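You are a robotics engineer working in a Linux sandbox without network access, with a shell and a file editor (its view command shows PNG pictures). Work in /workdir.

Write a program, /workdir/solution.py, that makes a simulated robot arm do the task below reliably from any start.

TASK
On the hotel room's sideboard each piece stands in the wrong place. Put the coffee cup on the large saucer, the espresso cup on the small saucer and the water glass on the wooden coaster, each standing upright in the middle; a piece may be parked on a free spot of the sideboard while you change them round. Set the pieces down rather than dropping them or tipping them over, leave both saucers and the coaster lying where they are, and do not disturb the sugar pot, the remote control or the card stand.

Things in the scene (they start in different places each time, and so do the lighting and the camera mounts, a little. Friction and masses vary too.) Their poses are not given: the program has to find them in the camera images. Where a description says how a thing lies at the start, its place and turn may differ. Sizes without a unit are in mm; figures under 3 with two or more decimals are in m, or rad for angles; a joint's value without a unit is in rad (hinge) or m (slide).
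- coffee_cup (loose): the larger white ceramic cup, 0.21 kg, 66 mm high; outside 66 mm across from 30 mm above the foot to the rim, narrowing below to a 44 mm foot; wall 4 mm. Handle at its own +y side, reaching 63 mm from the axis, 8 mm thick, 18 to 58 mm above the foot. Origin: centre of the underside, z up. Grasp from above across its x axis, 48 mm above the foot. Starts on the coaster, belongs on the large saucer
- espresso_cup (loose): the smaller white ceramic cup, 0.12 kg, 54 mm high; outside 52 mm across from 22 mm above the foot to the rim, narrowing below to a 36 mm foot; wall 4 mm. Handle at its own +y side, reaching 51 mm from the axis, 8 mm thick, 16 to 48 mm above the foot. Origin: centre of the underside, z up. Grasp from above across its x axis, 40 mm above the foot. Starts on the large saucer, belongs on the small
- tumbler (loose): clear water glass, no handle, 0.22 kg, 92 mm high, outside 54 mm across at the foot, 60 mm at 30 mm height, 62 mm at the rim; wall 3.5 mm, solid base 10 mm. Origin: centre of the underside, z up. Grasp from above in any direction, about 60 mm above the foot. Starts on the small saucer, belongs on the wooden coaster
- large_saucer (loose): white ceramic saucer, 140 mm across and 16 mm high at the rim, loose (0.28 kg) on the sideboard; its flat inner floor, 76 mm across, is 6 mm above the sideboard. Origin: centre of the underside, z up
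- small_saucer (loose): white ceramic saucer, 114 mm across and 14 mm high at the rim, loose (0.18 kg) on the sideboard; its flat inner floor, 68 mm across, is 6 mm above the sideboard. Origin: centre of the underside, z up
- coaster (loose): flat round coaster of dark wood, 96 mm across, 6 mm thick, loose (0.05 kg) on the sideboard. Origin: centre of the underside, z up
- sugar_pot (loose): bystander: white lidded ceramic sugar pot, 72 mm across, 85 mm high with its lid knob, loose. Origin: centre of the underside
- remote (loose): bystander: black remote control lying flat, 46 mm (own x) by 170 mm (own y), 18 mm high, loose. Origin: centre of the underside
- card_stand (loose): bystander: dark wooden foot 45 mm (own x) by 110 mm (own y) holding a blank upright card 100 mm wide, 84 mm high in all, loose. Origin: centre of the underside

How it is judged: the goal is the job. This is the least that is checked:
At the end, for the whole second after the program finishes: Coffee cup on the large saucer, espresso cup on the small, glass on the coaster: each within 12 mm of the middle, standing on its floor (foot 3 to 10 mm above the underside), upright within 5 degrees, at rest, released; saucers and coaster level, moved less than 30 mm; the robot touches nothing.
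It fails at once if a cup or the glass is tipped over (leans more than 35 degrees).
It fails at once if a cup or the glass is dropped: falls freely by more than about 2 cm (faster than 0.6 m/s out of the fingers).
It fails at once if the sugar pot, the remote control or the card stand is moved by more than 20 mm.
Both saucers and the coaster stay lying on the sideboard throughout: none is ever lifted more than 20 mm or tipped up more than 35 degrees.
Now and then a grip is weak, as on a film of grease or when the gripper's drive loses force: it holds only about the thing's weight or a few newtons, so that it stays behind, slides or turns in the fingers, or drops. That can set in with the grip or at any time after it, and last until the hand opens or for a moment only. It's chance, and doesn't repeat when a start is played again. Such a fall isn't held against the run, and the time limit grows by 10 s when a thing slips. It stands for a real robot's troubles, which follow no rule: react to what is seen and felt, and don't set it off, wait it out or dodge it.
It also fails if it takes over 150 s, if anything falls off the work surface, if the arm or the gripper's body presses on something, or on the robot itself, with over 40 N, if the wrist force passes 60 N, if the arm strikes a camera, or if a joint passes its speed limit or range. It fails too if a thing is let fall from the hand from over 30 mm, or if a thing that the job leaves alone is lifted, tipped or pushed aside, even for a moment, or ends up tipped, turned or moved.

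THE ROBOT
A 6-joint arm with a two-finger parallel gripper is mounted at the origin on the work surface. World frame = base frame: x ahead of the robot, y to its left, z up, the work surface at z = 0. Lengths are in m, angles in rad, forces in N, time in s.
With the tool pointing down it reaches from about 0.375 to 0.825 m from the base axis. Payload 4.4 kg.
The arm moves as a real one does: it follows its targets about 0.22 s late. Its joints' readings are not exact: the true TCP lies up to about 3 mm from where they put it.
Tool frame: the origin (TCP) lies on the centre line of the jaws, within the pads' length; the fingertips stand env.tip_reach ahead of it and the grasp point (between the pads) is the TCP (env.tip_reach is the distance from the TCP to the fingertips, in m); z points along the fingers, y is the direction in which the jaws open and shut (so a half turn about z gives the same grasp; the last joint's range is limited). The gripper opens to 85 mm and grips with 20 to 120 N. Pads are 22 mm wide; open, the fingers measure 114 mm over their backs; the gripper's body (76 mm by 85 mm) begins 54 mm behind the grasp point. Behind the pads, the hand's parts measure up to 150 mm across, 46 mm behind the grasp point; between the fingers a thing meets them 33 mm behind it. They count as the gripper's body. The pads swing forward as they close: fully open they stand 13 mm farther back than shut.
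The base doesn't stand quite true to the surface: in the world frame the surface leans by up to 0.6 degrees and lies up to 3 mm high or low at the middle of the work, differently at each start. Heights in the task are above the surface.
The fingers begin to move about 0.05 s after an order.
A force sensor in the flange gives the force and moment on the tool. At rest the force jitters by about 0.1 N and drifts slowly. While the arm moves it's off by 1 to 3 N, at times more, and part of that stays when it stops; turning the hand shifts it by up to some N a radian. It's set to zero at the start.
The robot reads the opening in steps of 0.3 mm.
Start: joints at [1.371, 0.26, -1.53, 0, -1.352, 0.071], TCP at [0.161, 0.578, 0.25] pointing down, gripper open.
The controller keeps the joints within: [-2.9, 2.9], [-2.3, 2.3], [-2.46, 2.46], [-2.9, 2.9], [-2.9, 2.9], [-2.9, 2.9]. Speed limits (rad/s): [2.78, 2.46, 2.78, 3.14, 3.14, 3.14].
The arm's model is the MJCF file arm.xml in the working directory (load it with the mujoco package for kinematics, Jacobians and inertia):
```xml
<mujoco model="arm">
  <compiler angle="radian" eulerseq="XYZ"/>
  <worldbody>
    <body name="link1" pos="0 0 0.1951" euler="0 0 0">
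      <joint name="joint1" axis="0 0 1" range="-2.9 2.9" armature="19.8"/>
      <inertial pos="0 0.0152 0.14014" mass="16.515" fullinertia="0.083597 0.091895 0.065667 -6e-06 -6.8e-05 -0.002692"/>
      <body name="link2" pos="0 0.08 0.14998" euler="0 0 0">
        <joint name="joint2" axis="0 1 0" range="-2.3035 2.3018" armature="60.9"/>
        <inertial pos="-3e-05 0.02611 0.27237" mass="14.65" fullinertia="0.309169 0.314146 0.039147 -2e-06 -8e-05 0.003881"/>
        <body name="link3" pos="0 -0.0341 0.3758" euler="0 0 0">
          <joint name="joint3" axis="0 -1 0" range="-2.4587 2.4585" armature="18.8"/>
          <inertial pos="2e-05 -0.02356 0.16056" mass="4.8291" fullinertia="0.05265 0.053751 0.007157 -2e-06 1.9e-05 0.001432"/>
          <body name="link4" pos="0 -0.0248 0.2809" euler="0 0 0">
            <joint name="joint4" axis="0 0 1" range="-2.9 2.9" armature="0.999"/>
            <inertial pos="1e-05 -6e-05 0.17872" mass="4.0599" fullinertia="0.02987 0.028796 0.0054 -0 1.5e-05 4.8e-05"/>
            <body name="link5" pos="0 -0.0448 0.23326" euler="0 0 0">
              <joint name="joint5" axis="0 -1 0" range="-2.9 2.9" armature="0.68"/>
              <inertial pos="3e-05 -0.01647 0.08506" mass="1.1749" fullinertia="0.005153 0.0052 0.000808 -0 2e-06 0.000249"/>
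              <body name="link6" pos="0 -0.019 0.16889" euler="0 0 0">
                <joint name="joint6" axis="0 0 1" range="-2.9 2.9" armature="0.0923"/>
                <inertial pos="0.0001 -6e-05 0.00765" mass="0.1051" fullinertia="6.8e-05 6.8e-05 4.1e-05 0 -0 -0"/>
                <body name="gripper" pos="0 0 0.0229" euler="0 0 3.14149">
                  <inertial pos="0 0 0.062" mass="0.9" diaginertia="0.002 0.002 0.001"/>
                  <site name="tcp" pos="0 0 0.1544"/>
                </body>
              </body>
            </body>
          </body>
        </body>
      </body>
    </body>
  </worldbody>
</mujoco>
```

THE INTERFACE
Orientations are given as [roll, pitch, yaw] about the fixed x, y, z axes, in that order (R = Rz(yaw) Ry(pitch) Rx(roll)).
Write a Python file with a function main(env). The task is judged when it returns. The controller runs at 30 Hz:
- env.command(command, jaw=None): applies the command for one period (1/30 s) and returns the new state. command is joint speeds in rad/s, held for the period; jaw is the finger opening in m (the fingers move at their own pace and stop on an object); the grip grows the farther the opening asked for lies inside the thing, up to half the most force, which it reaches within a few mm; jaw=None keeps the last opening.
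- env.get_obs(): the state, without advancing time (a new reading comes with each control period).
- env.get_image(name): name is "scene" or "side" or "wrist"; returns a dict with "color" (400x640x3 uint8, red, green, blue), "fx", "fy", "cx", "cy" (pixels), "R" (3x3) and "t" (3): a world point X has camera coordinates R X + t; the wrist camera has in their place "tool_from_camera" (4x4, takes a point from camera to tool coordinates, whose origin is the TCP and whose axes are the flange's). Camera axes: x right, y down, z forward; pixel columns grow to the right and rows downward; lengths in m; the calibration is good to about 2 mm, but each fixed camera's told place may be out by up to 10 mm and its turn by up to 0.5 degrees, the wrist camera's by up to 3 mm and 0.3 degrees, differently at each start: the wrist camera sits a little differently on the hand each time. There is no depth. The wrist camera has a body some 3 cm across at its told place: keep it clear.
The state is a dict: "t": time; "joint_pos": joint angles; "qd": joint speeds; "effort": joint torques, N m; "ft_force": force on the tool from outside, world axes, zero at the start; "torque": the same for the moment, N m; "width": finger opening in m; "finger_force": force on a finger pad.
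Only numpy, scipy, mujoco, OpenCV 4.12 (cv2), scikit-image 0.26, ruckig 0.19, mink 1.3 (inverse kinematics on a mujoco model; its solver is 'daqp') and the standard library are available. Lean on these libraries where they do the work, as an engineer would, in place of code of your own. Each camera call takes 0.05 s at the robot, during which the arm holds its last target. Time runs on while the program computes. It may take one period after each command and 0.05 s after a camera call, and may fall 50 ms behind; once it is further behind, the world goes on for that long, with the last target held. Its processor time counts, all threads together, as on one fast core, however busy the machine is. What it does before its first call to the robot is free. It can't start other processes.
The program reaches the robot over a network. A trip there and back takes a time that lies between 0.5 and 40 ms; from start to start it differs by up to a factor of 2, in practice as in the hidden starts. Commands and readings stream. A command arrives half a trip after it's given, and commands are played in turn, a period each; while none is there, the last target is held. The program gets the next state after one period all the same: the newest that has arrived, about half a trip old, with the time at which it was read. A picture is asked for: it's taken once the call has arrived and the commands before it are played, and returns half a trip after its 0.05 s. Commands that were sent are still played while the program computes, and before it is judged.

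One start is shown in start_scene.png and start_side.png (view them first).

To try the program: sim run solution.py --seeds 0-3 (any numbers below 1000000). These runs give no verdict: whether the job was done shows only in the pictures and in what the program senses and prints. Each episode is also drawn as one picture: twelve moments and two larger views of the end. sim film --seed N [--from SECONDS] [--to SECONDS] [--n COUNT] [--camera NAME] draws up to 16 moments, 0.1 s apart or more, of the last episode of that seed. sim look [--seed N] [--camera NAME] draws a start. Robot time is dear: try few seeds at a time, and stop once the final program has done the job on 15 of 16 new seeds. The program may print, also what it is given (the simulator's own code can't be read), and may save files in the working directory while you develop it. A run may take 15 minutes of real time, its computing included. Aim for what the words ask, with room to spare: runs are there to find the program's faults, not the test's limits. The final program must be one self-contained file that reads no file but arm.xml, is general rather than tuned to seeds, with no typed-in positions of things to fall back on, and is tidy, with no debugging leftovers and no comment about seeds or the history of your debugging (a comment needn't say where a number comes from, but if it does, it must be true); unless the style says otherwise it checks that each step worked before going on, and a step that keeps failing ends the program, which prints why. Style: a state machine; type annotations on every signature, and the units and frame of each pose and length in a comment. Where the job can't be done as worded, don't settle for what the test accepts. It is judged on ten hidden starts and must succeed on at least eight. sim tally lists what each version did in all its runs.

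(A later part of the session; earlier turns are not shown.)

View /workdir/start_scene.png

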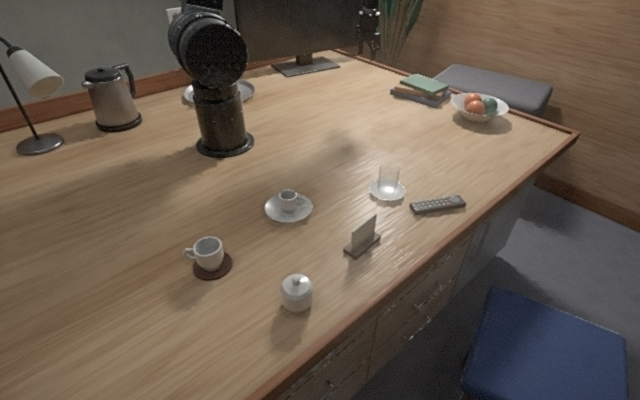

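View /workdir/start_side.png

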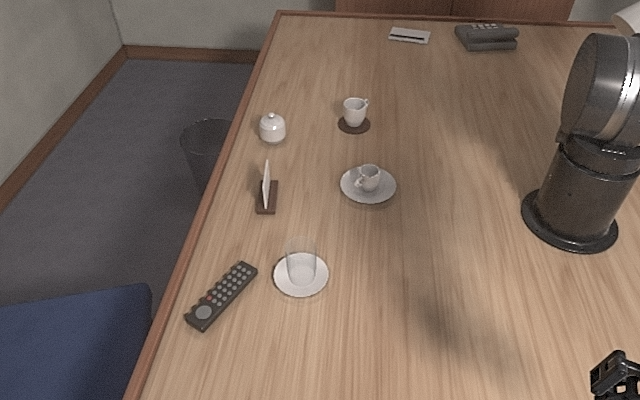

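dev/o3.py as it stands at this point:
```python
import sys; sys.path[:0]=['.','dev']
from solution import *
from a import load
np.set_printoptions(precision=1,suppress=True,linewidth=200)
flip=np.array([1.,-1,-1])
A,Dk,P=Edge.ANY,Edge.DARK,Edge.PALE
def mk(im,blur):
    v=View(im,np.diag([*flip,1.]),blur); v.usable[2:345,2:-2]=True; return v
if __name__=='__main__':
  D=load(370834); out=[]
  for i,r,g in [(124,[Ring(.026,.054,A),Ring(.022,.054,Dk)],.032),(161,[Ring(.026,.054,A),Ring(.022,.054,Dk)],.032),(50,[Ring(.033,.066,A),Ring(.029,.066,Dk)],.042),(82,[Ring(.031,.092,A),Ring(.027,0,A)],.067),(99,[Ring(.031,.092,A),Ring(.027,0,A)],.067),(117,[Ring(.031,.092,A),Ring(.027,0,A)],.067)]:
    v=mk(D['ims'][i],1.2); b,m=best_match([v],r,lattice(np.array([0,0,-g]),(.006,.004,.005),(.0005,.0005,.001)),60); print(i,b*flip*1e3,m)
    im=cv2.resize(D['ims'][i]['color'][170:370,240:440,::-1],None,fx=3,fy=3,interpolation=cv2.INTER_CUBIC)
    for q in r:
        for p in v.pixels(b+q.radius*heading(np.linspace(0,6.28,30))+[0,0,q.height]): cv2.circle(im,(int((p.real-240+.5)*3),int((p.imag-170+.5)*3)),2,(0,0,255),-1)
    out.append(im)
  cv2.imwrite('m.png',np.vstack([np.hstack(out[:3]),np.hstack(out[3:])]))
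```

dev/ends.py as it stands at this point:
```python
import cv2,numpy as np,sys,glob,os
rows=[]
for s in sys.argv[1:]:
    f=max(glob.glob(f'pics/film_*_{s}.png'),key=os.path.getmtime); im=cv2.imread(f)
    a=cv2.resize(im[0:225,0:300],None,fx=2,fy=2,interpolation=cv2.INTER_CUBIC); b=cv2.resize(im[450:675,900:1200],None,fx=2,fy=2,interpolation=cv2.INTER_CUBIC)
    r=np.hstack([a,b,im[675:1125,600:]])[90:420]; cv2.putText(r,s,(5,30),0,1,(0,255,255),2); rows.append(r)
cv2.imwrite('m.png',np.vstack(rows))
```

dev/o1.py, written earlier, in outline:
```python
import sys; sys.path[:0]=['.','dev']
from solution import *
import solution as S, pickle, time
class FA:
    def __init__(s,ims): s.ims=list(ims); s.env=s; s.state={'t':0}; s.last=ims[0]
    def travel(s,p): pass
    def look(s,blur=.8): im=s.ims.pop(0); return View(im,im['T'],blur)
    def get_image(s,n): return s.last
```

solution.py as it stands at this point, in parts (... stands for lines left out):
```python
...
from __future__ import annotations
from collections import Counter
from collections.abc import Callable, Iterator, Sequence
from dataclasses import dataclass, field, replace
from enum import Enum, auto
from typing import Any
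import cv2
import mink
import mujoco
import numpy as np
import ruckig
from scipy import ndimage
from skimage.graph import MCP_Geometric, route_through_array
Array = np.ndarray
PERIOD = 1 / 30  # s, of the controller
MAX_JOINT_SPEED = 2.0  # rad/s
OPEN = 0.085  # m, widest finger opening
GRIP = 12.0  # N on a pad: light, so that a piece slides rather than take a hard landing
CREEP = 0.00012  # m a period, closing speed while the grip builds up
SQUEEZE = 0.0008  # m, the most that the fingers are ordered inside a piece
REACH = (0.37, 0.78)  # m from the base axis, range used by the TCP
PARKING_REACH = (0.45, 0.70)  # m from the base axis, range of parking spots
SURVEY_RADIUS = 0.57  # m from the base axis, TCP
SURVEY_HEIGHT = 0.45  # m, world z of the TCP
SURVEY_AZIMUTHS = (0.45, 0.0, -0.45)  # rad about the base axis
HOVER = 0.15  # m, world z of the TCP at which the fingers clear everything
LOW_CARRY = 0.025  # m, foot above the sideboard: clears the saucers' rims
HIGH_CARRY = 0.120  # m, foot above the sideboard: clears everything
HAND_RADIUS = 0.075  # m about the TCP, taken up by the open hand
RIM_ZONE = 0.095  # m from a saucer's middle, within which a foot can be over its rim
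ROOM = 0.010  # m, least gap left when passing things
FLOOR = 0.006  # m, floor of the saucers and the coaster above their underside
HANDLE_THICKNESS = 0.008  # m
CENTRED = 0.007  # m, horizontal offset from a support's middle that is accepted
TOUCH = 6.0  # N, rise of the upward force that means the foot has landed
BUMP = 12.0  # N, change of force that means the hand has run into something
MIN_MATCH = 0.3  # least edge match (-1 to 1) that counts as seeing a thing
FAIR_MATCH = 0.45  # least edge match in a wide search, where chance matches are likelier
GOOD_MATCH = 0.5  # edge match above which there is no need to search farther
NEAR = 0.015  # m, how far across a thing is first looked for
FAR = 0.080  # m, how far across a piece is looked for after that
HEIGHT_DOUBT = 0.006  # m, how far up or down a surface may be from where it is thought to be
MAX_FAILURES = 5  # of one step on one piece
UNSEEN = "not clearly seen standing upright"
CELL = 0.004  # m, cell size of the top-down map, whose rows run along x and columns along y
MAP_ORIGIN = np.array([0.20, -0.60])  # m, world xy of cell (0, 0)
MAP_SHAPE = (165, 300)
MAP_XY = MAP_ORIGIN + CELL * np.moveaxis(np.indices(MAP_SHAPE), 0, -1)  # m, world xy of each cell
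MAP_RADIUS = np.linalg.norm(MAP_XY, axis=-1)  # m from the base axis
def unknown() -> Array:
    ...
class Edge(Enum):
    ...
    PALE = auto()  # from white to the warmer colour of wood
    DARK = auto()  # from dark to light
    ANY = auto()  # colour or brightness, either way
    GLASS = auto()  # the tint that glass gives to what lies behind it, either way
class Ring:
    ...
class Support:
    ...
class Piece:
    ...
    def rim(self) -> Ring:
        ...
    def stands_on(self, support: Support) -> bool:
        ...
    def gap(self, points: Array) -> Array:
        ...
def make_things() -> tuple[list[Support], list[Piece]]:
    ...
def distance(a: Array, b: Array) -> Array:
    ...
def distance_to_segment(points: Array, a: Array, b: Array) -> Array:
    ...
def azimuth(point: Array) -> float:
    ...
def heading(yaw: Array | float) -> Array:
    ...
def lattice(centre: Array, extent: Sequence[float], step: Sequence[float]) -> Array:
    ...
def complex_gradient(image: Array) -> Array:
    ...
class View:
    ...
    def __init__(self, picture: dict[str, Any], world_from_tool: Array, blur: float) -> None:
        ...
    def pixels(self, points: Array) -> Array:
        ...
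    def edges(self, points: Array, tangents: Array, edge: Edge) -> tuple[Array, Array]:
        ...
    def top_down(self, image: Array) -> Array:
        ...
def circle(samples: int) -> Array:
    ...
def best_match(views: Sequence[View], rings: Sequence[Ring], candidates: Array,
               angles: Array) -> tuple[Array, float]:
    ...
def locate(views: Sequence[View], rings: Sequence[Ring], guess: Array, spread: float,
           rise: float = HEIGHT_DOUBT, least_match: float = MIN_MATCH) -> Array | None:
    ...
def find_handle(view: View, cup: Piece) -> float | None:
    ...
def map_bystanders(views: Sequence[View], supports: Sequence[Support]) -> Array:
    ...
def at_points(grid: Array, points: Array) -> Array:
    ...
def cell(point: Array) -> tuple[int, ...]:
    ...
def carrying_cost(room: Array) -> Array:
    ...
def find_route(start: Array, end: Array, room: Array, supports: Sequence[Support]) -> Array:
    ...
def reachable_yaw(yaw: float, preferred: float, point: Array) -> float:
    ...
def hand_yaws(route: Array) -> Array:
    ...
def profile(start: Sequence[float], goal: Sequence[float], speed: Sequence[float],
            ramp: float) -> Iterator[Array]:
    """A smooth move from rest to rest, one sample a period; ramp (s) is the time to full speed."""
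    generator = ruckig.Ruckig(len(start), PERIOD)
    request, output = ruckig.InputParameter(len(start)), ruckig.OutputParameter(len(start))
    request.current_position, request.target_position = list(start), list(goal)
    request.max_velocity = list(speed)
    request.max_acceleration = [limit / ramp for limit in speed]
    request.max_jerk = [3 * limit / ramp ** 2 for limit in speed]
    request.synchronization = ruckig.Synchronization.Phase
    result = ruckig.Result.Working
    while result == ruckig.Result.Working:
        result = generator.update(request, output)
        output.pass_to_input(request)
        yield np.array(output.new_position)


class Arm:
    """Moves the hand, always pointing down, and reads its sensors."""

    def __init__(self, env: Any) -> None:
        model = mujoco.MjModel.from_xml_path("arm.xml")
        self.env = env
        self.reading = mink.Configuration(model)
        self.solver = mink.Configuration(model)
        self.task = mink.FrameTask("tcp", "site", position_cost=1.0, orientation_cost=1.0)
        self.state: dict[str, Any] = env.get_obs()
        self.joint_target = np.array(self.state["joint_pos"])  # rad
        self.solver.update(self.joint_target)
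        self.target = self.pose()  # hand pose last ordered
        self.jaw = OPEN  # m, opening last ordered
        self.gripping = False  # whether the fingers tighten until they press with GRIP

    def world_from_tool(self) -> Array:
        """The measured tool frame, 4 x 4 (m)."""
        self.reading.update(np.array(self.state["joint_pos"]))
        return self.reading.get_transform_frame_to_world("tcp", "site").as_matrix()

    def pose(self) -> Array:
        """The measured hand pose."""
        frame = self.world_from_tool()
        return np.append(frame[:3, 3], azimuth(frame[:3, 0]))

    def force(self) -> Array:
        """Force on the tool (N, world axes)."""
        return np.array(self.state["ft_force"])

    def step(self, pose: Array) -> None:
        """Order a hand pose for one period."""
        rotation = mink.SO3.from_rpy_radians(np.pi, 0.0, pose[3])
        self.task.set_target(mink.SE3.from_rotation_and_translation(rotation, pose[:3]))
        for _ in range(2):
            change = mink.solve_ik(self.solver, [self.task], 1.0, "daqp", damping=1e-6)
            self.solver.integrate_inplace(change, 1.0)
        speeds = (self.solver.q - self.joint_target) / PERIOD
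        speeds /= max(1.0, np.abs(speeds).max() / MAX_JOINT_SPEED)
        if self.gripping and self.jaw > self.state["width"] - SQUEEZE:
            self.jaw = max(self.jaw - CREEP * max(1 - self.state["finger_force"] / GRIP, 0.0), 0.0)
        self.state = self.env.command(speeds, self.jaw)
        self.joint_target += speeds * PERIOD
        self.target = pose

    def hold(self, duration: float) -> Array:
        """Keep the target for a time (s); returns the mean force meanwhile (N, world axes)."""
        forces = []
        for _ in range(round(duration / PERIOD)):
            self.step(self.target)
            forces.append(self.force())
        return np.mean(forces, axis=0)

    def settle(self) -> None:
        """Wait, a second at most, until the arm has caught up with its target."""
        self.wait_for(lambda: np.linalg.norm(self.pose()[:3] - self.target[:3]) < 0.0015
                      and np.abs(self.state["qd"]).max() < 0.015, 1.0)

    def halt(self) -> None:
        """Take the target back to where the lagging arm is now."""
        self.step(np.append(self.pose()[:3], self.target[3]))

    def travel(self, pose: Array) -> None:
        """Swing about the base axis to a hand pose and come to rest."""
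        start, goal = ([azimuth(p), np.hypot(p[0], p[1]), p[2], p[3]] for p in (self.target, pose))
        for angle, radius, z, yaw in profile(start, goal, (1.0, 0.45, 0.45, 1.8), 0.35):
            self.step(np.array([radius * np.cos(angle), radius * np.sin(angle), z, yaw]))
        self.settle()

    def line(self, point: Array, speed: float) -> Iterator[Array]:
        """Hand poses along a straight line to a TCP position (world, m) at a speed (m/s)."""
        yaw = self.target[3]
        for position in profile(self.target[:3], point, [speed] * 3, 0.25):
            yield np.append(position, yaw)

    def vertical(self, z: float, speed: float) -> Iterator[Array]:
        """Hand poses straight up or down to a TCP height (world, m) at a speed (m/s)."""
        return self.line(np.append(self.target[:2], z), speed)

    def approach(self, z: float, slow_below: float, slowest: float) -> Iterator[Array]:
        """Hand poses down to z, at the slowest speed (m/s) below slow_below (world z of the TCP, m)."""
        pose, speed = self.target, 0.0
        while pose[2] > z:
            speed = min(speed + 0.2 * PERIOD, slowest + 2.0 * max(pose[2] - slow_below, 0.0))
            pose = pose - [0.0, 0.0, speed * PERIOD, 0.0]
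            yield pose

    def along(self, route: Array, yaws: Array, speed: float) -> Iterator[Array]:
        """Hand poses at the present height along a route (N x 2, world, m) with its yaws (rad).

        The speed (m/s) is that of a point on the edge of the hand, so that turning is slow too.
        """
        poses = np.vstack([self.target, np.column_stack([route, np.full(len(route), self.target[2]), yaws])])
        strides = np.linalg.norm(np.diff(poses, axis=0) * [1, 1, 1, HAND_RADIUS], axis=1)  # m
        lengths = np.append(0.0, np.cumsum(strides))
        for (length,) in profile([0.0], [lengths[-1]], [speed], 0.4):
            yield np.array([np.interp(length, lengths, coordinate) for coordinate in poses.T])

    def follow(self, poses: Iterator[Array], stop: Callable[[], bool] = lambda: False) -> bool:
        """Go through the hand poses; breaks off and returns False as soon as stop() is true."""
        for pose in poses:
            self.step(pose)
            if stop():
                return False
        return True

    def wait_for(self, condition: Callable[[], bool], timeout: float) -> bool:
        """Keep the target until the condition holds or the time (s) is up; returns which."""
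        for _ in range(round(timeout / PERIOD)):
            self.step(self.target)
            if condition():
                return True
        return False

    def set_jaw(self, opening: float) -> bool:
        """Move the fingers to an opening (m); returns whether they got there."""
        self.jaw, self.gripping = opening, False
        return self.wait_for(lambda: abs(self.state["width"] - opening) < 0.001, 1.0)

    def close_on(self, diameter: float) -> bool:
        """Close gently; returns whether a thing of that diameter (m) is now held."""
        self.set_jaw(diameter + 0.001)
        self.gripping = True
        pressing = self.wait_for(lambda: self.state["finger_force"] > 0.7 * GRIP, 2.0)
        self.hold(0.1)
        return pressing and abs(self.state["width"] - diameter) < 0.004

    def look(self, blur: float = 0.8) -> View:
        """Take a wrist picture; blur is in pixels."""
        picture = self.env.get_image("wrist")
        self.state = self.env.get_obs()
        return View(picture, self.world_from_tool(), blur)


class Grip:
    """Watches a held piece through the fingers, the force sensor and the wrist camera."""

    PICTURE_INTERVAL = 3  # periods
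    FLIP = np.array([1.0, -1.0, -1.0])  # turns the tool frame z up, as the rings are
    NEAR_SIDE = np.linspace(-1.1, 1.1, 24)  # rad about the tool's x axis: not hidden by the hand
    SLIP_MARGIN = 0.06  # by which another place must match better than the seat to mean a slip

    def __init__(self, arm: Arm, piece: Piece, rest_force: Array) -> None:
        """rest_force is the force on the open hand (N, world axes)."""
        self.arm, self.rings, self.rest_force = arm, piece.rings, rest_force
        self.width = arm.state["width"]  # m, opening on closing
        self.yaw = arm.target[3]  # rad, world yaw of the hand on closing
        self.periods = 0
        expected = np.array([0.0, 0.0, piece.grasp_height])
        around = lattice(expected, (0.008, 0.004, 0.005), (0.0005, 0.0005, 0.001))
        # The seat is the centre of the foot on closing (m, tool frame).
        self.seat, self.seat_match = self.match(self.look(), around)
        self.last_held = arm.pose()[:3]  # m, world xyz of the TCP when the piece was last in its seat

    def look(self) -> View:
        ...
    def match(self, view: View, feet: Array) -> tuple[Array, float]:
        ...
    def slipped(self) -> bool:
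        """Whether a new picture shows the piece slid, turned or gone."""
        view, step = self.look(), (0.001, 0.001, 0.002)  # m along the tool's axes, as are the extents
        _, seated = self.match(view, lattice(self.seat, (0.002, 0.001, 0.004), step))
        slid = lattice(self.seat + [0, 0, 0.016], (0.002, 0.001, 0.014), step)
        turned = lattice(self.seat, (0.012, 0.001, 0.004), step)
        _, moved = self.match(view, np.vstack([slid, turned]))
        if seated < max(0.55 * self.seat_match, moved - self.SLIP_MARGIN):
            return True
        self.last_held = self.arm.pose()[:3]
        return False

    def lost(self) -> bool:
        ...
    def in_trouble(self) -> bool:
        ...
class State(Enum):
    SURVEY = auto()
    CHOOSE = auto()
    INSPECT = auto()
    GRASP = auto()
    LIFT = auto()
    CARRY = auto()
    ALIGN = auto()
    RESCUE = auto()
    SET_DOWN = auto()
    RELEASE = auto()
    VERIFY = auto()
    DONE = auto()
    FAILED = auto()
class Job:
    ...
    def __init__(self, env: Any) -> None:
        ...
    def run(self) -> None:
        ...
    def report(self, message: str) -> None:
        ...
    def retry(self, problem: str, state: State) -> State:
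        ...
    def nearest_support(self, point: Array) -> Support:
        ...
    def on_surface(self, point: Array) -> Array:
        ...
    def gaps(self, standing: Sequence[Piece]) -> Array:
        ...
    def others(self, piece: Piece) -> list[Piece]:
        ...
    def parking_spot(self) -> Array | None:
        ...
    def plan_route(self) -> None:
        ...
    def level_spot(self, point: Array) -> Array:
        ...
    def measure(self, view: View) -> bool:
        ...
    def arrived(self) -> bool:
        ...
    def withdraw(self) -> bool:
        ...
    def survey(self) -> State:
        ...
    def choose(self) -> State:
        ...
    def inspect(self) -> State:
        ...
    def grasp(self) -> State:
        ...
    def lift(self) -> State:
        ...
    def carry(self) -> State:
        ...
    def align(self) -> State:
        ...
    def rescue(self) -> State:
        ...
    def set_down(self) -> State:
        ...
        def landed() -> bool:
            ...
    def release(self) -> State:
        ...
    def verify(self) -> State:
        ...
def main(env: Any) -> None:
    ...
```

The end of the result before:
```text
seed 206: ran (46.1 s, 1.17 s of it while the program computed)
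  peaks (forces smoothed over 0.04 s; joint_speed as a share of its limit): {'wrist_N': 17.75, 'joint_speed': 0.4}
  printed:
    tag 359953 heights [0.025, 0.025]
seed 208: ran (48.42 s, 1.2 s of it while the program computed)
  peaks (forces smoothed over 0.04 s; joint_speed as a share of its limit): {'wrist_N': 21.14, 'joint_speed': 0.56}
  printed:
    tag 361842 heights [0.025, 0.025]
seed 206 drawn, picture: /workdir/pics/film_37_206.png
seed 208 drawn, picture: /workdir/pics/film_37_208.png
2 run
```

```bash
cd /workdir; cat > dev/o9.py <<'E'
import sys,time; sys.path[:0]=['.','dev']
from o3 import *
_,P_=make_things(); PC={p.name:p for p in P_}
an=np.linspace(-1.1,1.1,24); st=(.001,.001,.002); Z=np.zeros(3)
seatL=lattice(Z,(.002,.001,.004),st); mv=np.vstack([lattice(np.array([0,0,-.016]),(.002,.001,.014),st),lattice(Z,(.012,.001,.004),st)])
for tag in sys.argv[1:]:
  D=load(tag); G=[]
  for f in D['feet']:
    if f[1]=='grasp': G.append((f[2],[]))
    if f[5] not in G[-1][1]: G[-1][1].append(f[5])
  for name,idx in G:
    p=PC[name]; vs=[mk(D['ims'][i],.8) for i in idx]; print(tag,name[:3],len(idx))
    for r in (p.rings,[Ring(q.radius,q.height,A) for q in p.rings]):
        seat,m=best_match(vs[:1],r,lattice(np.array([0,0,-p.grasp_height]),(.008,.004,.005),(.0005,.0005,.001)),an)
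        s0=np.array([best_match([v],r,seatL+seat,an)[1] for v in vs]); s1=np.array([best_match([v],r,mv+seat,an)[1] for v in vs])
        print('  ',seat*flip*1e3,'%.2f min %.2f step ratio %.2f margin %.2f'%(m,s0.min(),(s0[1:]/s0[:-1]).min(),(s1-s0).max()),(s0[::3]*100).astype(int))
E
python dev/o9.py 359953 361842
```

```text
359953 esp 55
   [-2.5 -0.5 38. ] 0.55 min 0.37 step ratio 0.78 margin 0.00 [55 55 54 54 43 50 61 54 58 57 55 62 47 52 57 71 59 51 56]
   [ 0. -1. 33.] 0.55 min 0.40 step ratio 0.80 margin 0.00 [54 53 49 49 46 50 58 57 61 61 58 59 50 50 57 65 59 50 56]
359953 cof 55
   [ 0. -1. 43.] 0.79 min 0.30 step ratio 0.70 margin 0.02 [78 78 78 78 74 69 71 70 70 69 70 71 69 76 50 41 49 69 54]
   [-0.5 -1.  44. ] 0.78 min 0.52 step ratio 0.85 margin 0.00 [78 78 77 77 73 67 69 70 67 67 70 68 67 75 66 63 52 67 55]
361842 esp 56
   [-2.5  1.5 38. ] 0.56 min 0.47 step ratio 0.87 margin 0.00 [56 55 55 55 51 53 63 61 60 58 61 63 62 50 59 66 68 59 55]
   [ 0.   0.5 33. ] 0.54 min 0.50 step ratio 0.86 margin 0.00 [54 53 54 54 53 57 63 62 62 63 62 63 63 50 54 65 65 56 56]
361842 cof 64
   [ 0.  1. 44.] 0.77 min 0.48 step ratio 0.82 margin 0.00 [76 76 76 76 76 66 50 66 65 68 67 71 72 69 68 65 72 48 64 76 70 63]
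   [ 0.  1. 44.] 0.76 min 0.59 step ratio 0.90 margin 0.00 [76 76 75 76 76 65 61 68 64 67 67 71 71 68 67 65 72 62 64 76 69 64]
```

```bash
cd /workdir; python - <<'E'
s=open('solution.py').read()
def rep(a,b,n=1):
    global s
    assert s.count(a)==n,(a,s.count(a)); s=s.replace(a,b)
rep('''        self.arm, self.rings, self.rest_force = arm, piece.rings, rest_force
''','''        self.arm, self.rest_force = arm, rest_force
        # In the hand's shadow a cup's rim may be darker than its inside.
        self.rings = [replace(r, edge=Edge.ANY) if r.edge is Edge.DARK else r for r in piece.rings]
''')
rep("max(0.55 * self.seat_match,","max(0.65 * self.seat_match,")
rep('''            return True
        self.last_held = self.arm.pose()[:3]
''','''            return True
        self.seat_match = (self.seat_match + seated) / 2  # follows the changing light
        self.last_held = self.arm.pose()[:3]
''')
open('solution.py','w').write(s)
E
cat > dev/o10.py <<'E'
import sys; sys.path[:0]=['.','dev']
from o3 import *
from types import SimpleNamespace as N
_,P_=make_things(); PC={p.name:p for p in P_}
for tag in sys.argv[1:]:
  D=load(tag); G=[]; res=[t for n,t,_ in D['ev'] if n=='rescue']
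  for f in D['feet']:
    if f[1]=='grasp': G.append((f[2],[]))
    if f[5] not in G[-1][1]: G[-1][1].append(f[5])
  for name,idx in G:
    it=iter(idx); arm=N(env=N(get_image=lambda n:D['ims'][next(it)]),state={'width':0},target=np.zeros(4),pose=lambda:np.zeros(4))
    g=Grip(arm,PC[name],np.zeros(3)); log=[]; m=g.match
    def mm(*a): r=m(*a); log.append(r[1]); return r
    g.match=mm; al=[];R=[]
    for k in range(1,len(idx)):
        b=g.seat_match
        if g.slipped(): al.append(k)
        R.append((log[-2]/b,log[-1]-log[-2]))
    R=np.array(R); t=D['ims'][idx[-1]]['obs']['t']; resc=any(abs(t-r)<.3 for r in res); n=len(R)-resc
    print(tag,name[:3],'frames',len(idx)-1,'rescued' if resc else '       ','alarms',al,'quiet: ratio %.2f margin %.2f'%(R[:max(n,1),0].min(),R[:max(n,1),1].max()),'last %.2f %.2f'%tuple(R[-1]))
E
python dev/o10.py 359953 361842 339587 386048 375096 376380 370834
```

```text
359953 esp frames 54         alarms [] quiet: ratio 0.73 margin 0.00 last 1.12 0.00
359953 cof frames 54         alarms [] quiet: ratio 0.84 margin 0.00 last 0.91 0.00
361842 esp frames 55         alarms [] quiet: ratio 0.82 margin 0.00 last 1.04 0.00
361842 cof frames 63         alarms [] quiet: ratio 0.88 margin 0.00 last 0.93 0.00
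339587 esp frames 15 rescued alarms [15] quiet: ratio 0.97 margin 0.00 last 0.56 0.11
339587 esp frames 42         alarms [] quiet: ratio 0.97 margin 0.00 last 1.01 0.00
339587 cof frames 13 rescued alarms [13] quiet: ratio 0.98 margin 0.00 last 0.53 0.34
339587 cof frames 62         alarms [] quiet: ratio 0.96 margin 0.00 last 1.00 0.00
339587 gla frames 10 rescued alarms [10] quiet: ratio 0.84 margin 0.03 last 0.66 0.23
339587 gla frames 36 rescued alarms [36] quiet: ratio 0.87 margin 0.01 last 0.76 0.17
339587 gla frames 59         alarms [] quiet: ratio 0.95 margin 0.01 last 1.04 0.00
339587 esp frames 33         alarms [] quiet: ratio 0.96 margin 0.00 last 1.00 0.00
386048 esp frames 27 rescued alarms [] quiet: ratio 0.91 margin 0.00 last 0.96 0.03
386048 esp frames 73         alarms [] quiet: ratio 0.94 margin 0.00 last 1.01 0.00
386048 cof frames 50 rescued alarms [50] quiet: ratio 0.96 margin 0.00 last 0.76 0.13
386048 cof frames 26         alarms [] quiet: ratio 0.94 margin 0.00 last 1.02 0.00
386048 gla frames 20 rescued alarms [20] quiet: ratio 0.83 margin 0.05 last 1.01 0.07
386048 gla frames 33         alarms [] quiet: ratio 0.93 margin 0.00 last 1.01 0.00
386048 esp frames 43         alarms [] quiet: ratio 0.97 margin 0.00 last 0.99 0.00
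375096 esp frames 19         alarms [] quiet: ratio 0.95 margin 0.00 last 0.99 0.00
375096 cof frames 35         alarms [] quiet: ratio 0.95 margin 0.00 last 1.00 0.00
375096 gla frames 26         alarms [] quiet: ratio 0.89 margin 0.00 last 0.97 0.00
375096 esp frames 3 rescued alarms [] quiet: ratio 1.00 margin 0.00 last 1.01 0.00
375096 esp frames 33         alarms [] quiet: ratio 0.94 margin 0.00 last 1.00 0.00
376380 esp frames 28         alarms [] quiet: ratio 0.99 margin 0.00 last 1.01 0.00
376380 cof frames 27         alarms [] quiet: ratio 0.91 margin 0.00 last 0.98 0.00
376380 gla frames 31         alarms [] quiet: ratio 0.87 margin 0.00 last 0.99 0.00
376380 esp frames 27         alarms [] quiet: ratio 0.97 margin 0.00 last 0.99 0.00
370834 esp frames 19         alarms [] quiet: ratio 0.99 margin 0.00 last 1.01 0.00
370834 cof frames 51         alarms [] quiet: ratio 0.94 margin 0.00 last 1.00 0.00
370834 gla frames 38         alarms [] quiet: ratio 0.91 margin 0.00 last 0.99 0.00
370834 esp frames 1 rescued alarms [] quiet: ratio 1.00 margin 0.00 last 1.00 0.00
370834 esp frames 1 rescued alarms [] quiet: ratio 1.00 margin 0.00 last 1.00 0.00
370834 esp frames 30 rescued alarms [] quiet: ratio 0.97 margin 0.00 last 1.00 0.00
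```

```bash
cd /workdir; cp solution.py dev/keep.py
echo == signed; sed -i 's|self.rings = \[replace.*|self.rings = list(piece.rings)|' solution.py; python dev/o10.py 359953 361842 339587 386048 375096 | grep -v gla
echo == three; sed -i 's|self.rings = list(piece.rings)|self.rings = [*piece.rings, *(replace(r, edge=Edge.ANY) for r in piece.rings if r.edge is Edge.DARK)]|' solution.py; python dev/o10.py 359953 361842 339587 386048 375096 | grep -v gla
```

```text
== signed
359953 esp frames 54         alarms [] quiet: ratio 0.69 margin 0.00 last 1.12 0.00
359953 cof frames 54         alarms [43, 44] quiet: ratio 0.48 margin 0.02 last 0.89 0.00
361842 esp frames 55         alarms [] quiet: ratio 0.80 margin 0.00 last 0.96 0.00
361842 cof frames 63         alarms [] quiet: ratio 0.78 margin 0.00 last 0.94 0.00
339587 esp frames 15 rescued alarms [15] quiet: ratio 0.98 margin 0.00 last 0.23 0.21
339587 esp frames 42         alarms [] quiet: ratio 0.98 margin 0.00 last 1.00 0.00
339587 cof frames 13 rescued alarms [13] quiet: ratio 0.98 margin 0.00 last 0.52 0.35
339587 cof frames 62         alarms [] quiet: ratio 0.96 margin 0.00 last 1.01 0.00
339587 esp frames 33         alarms [] quiet: ratio 0.96 margin 0.00 last 1.00 0.00
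386048 esp frames 27 rescued alarms [27] quiet: ratio 0.93 margin 0.00 last 0.81 0.09
386048 esp frames 73         alarms [] quiet: ratio 0.98 margin 0.00 last 1.00 0.00
386048 cof frames 50 rescued alarms [50] quiet: ratio 0.96 margin 0.00 last 0.74 0.13
386048 cof frames 26         alarms [] quiet: ratio 0.95 margin 0.00 last 1.01 0.00
386048 esp frames 43         alarms [] quiet: ratio 0.96 margin 0.00 last 0.99 0.00
375096 esp frames 19         alarms [] quiet: ratio 0.95 margin 0.02 last 1.01 0.00
375096 cof frames 35         alarms [] quiet: ratio 0.97 margin 0.00 last 0.99 0.00
375096 esp frames 3 rescued alarms [] quiet: ratio 1.01 margin 0.00 last 0.98 0.00
375096 esp frames 33         alarms [] quiet: ratio 0.95 margin 0.00 last 0.99 0.00
== three
359953 esp frames 54         alarms [37] quiet: ratio 0.62 margin 0.00 last 1.13 0.00
359953 cof frames 54         alarms [43, 44, 45] quiet: ratio 0.52 margin 0.04 last 0.88 0.00
361842 esp frames 55         alarms [] quiet: ratio 0.75 margin 0.00 last 1.03 0.00
361842 cof frames 63         alarms [] quiet: ratio 0.74 margin 0.01 last 0.91 0.00
339587 esp frames 15 rescued alarms [15] quiet: ratio 0.98 margin 0.00 last 0.21 0.27
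339587 esp frames 42         alarms [] quiet: ratio 0.98 margin 0.00 last 1.00 0.00
339587 cof frames 13 rescued alarms [13] quiet: ratio 0.98 margin 0.00 last 0.37 0.47
339587 cof frames 62         alarms [] quiet: ratio 0.98 margin 0.00 last 1.00 0.00
339587 esp frames 33         alarms [] quiet: ratio 0.97 margin 0.00 last 1.00 0.00
386048 esp frames 27 rescued alarms [27] quiet: ratio 0.92 margin 0.00 last 0.87 0.07
386048 esp frames 73         alarms [] quiet: ratio 0.96 margin 0.00 last 1.00 0.00
386048 cof frames 50 rescued alarms [] quiet: ratio 0.96 margin 0.00 last 0.89 0.05
386048 cof frames 26         alarms [] quiet: ratio 0.96 margin 0.00 last 1.01 0.00
386048 esp frames 43         alarms [] quiet: ratio 0.97 margin 0.00 last 0.99 0.00
375096 esp frames 19         alarms [] quiet: ratio 0.95 margin 0.00 last 1.01 0.00
375096 cof frames 35         alarms [] quiet: ratio 0.98 margin 0.00 last 0.99 0.00
375096 esp frames 3 rescued alarms [] quiet: ratio 0.99 margin 0.00 last 1.01 0.00
375096 esp frames 33         alarms [] quiet: ratio 0.96 margin 0.00 last 1.00 0.00
```

```bash
cd /workdir; cp dev/keep.py solution.py; python - <<'E'
s=open('solution.py').read()
i=s.index("        self.arm, self.rest_force = arm, rest_force"); j=s.index("        self.width = arm.state")
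s=s[:i]+"        self.arm, self.rings, self.rest_force = arm, piece.rings, rest_force\n"+s[j:]
s=s.replace("max(0.65 * self.seat_match,","max(self.COLLAPSE * self.seat_match,").replace("than the seat to mean a slip\n","than the seat to mean a slip\n    COLLAPSE = 0.4  # share of its recent match below which the seat counts as empty\n")
open('solution.py','w').write(s)
E
python dev/o10.py 359953 361842 339587 386048 375096 376380 370834 | grep -v "        alarms \[\]"; md5sum solution.py; sim run solution.py --seeds 300-305 | grep -v drawn; python dev/ends.py 300 301 302 303 304 305
```

View /workdir/m.png

```text
339587 esp frames 15 rescued alarms [15] quiet: ratio 0.98 margin 0.00 last 0.23 0.21
339587 cof frames 13 rescued alarms [13] quiet: ratio 0.98 margin 0.00 last 0.52 0.35
339587 gla frames 10 rescued alarms [10] quiet: ratio 0.84 margin 0.03 last 0.66 0.23
339587 gla frames 36 rescued alarms [36] quiet: ratio 0.87 margin 0.01 last 0.76 0.17
386048 esp frames 27 rescued alarms [27] quiet: ratio 0.93 margin 0.00 last 0.81 0.09
386048 cof frames 50 rescued alarms [50] quiet: ratio 0.96 margin 0.00 last 0.74 0.13
386048 gla frames 20 rescued alarms [20] quiet: ratio 0.83 margin 0.05 last 1.01 0.07
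375096 esp frames 3 rescued alarms [] quiet: ratio 1.01 margin 0.00 last 0.98 0.00
370834 esp frames 1 rescued alarms [] quiet: ratio 1.00 margin 0.00 last 1.00 0.00
370834 esp frames 1 rescued alarms [] quiet: ratio 1.00 margin 0.00 last 1.00 0.00
370834 esp frames 30 rescued alarms [] quiet: ratio 0.98 margin 0.00 last 1.00 0.00
b4e3cc260af7e52f7c57665b3fcd6861  solution.py
seed 300: ran (82.33 s, 1.48 s of it while the program computed)
  peaks (forces smoothed over 0.04 s; joint_speed as a share of its limit): {'wrist_N': 19.82, 'joint_speed': 0.56}
  printed:
     25.9 s  espresso cup is parked
     43.8 s  coffee cup stands on the large saucer, 2.7 mm from its middle
     63.2 s  glass stands on the coaster, 2.8 mm from its middle
     81.0 s  espresso cup stands on the small saucer, 2.5 mm from its middle
     81.0 s  all three pieces are in place
seed 301: ran (85.43 s, 1.36 s of it while the program computed)
  peaks (forces smoothed over 0.04 s; joint_speed as a share of its limit): {'wrist_N': 17.96, 'joint_speed': 0.56}
  printed:
     28.5 s  espresso cup is parked
     50.7 s  coffee cup stands on the large saucer, 1.4 mm from its middle
     67.6 s  glass stands on the coaster, 0.7 mm from its middle
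     84.1 s  espresso cup stands on the small saucer, 1.8 mm from its middle
     84.1 s  all three pieces are in place
seed 302: ran (83.49 s, 1.26 s of it while the program computed)
  peaks (forces smoothed over 0.04 s; joint_speed as a share of its limit): {'wrist_N': 22.71, 'joint_speed': 0.52}
  printed:
     22.6 s  espresso cup is parked
     48.1 s  coffee cup stands on the large saucer, 2.1 mm from its middle
     65.5 s  glass stands on the coaster, 2.1 mm from its middle
     82.2 s  espresso cup stands on the small saucer, 1.6 mm from its middle
     82.2 s  all three pieces are in place
seed 303: ran (79.39 s, 1.41 s of it while the program computed)
  peaks (forces smoothed over 0.04 s; joint_speed as a share of its limit): {'wrist_N': 22.6, 'joint_speed': 0.49}
  printed:
     23.8 s  espresso cup is parked
     44.8 s  coffee cup stands on the large saucer, 2.8 mm from its middle
     59.9 s  glass stands on the coaster, 0.5 mm from its middle
     78.1 s  espresso cup stands on the small saucer, 2.7 mm from its middle
     78.1 s  all three pieces are in place
seed 304: ran (78.36 s, 1.27 s of it while the program computed)
  peaks (forces smoothed over 0.04 s; joint_speed as a share of its limit): {'wrist_N': 24.36, 'joint_speed': 0.49}
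  printed:
     24.5 s  espresso cup is parked
     43.8 s  coffee cup stands on the large saucer, 1.0 mm from its middle
     59.9 s  glass stands on the coaster, 0.0 mm from its middle
     77.1 s  espresso cup stands on the small saucer, 3.4 mm from its middle
     77.1 s  all three pieces are in place
seed 305: ran (86.95 s, 1.29 s of it while the program computed)
  peaks (forces smoothed over 0.04 s; joint_speed as a share of its limit): {'wrist_N': 17.18, 'joint_speed': 0.58}
  printed:
     28.8 s  espresso cup is parked
     46.9 s  coffee cup stands on the large saucer, 2.7 mm from its middle
     67.0 s  glass stands on the coaster, 0.7 mm from its middle
     85.7 s  espresso cup stands on the small saucer, 0.0 mm from its middle
     85.7 s  all three pieces are in place
6 run
```

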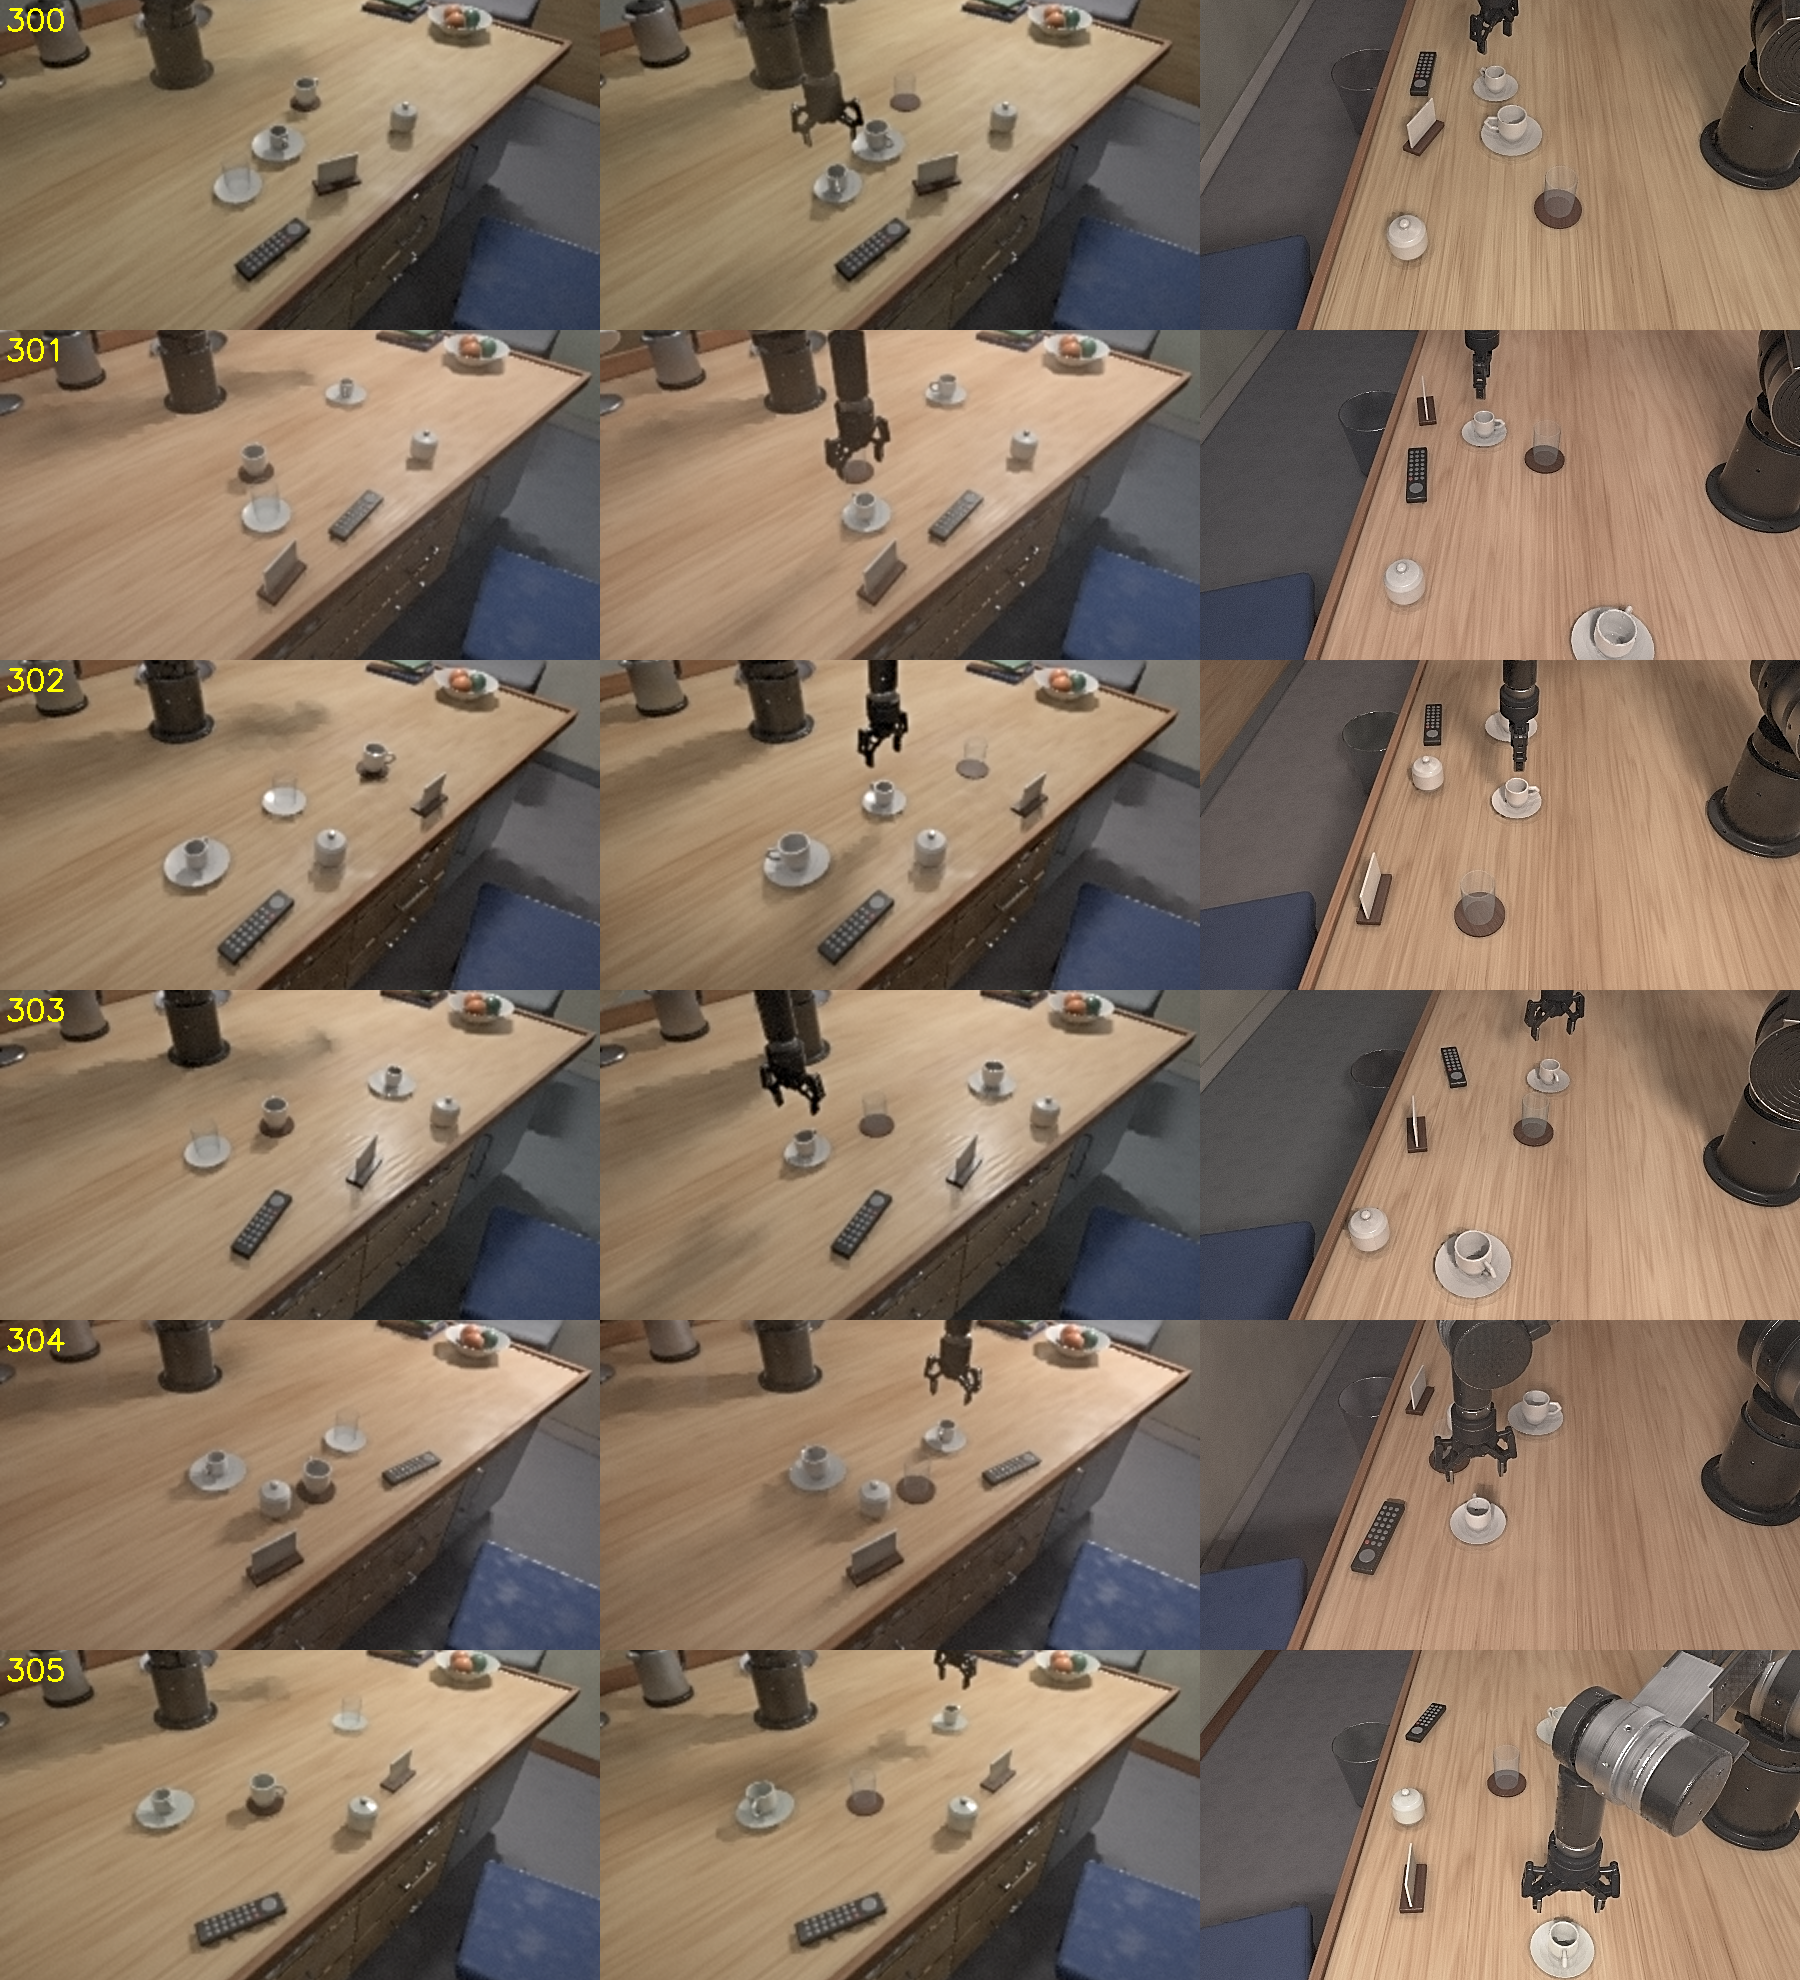

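```bash
cd /workdir; cat solution.py > dev/run.py; cat >> dev/run.py <<'E'

import pickle
def main(env):
    j=Job(env); V=[]; lk=j.arm.look
    def look(blur=.8):
        p=env.get_image('wrist'); j.arm.state=env.get_obs(); T=j.arm.world_from_tool(); V.append(dict(p,T=T)); return View(p,T,blur)
    j.arm.look=look; r=j.survey(); P=np.array([s.position[:2] for s in j.supports]); tag=int(P[0,0]*1e4)*1000+int(abs(P[1,1])*1e3)
    pickle.dump(dict(w=V),open(f'data/v{tag}.pkl','wb'))
    print('RES',tag,r.name,'gap L,S,C',np.round(at_points(j.bystander_gap,P)*1e3),'spacing',round(1e3*min(distance(P[i],P[i-1]) for i in range(3))))
E
sim run dev/run.py --seeds 304 | grep RES; sim run dev/run.py --seeds 206 | grep RES;  sim run dev/run.py --seeds 203 | grep RES; sim run dev/run.py --seeds 400-411 | grep RES
```

```text
    RES 4815151 CHOOSE gap L,S,C [151. 162.  62.] spacing 209
    RES 5995064 CHOOSE gap L,S,C [146.  99. 218.] spacing 334
    RES 5510267 CHOOSE gap L,S,C [201. 143.  95.] spacing 283
    RES 4665216 CHOOSE gap L,S,C [258. 136. 139.] spacing 161
    RES 6295150 CHOOSE gap L,S,C [126. 233. 162.] spacing 212
    RES 5860332 CHOOSE gap L,S,C [131. 165. 225.] spacing 217
    RES 5340296 CHOOSE gap L,S,C [227.  58. 140.] spacing 258
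    RES 4825038 CHOOSE gap L,S,C [174. 208. 211.] spacing 244
    RES 5510298 CHOOSE gap L,S,C [210.  67. 175.] spacing 155
    RES 5940149 CHOOSE gap L,S,C [133. 237. 187.] spacing 133
    RES 5155076 CHOOSE gap L,S,C [207. 179. 226.] spacing 162
    RES 4920268 CHOOSE gap L,S,C [264. 150. 205.] spacing 289
    RES 4670125 CHOOSE gap L,S,C [202. 263. 204.] spacing 285
    RES 5675026 CHOOSE gap L,S,C [157. 212. 169.] spacing 253
    RES 4705322 CHOOSE gap L,S,C [279. 145. 168.] spacing 159
```

```bash
cd /workdir; cat > dev/o11.py <<'E'
import sys; sys.path[:0]=['.','dev']
from o1 import *
out=[]
for tag in (4815151,5340296,5510298,5940149):
    D=pickle.load(open(f'data/v{tag}.pkl','rb')); j=job(D['w']); j.survey(); row=[]
    px=lambda p:tuple(np.rint((p[:2]-MAP_ORIGIN)/CELL*3+1).astype(int)[::-1].tolist())
    im=np.zeros((*MAP_SHAPE,3),np.float32); n=0
    for w in D['w']:
        v=View(w,w['T'],1); m=v.top_down(v.usable)[...,None]>.99; im+=m*np.dstack([v.top_down(w['color'][...,c]) for c in (2,1,0)]); n=n+m
    im=cv2.resize((im/np.maximum(n,1)).astype(np.uint8),None,fx=3,fy=3,interpolation=cv2.INTER_CUBIC)
    cv2.drawContours(im,cv2.findContours(cv2.resize((j.bystander_gap==0).astype(np.uint8),None,fx=3,fy=3,interpolation=0),1,1)[0],-1,(0,0,255),1)
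    for q in j.supports: cv2.circle(im,px(q.position),int(.063/CELL*3),(255,0,0),1)
    for k in range(4):
        j.choose(); j.plan_route(); cv2.polylines(im,[np.array([px(p) for p in j.route])],False,[(0,160,0),(0,120,255),(255,0,255),(200,200,0)][k],1); j.piece.position=j.destination; row.append(j.carry_height)
    print(tag,row); out.append(im)
cv2.imwrite('m.png',np.vstack([np.hstack(out[:2]),np.hstack(out[2:])]))
E
python dev/o11.py
```

View /workdir/m.png

```text
4815151 [0.025, 0.025, 0.025, 0.025]
5340296 [0.025, 0.025, 0.025, 0.025]
5510298 [0.025, 0.025, 0.025, 0.025]
5940149 [0.025, 0.025, 0.025, 0.025]
```

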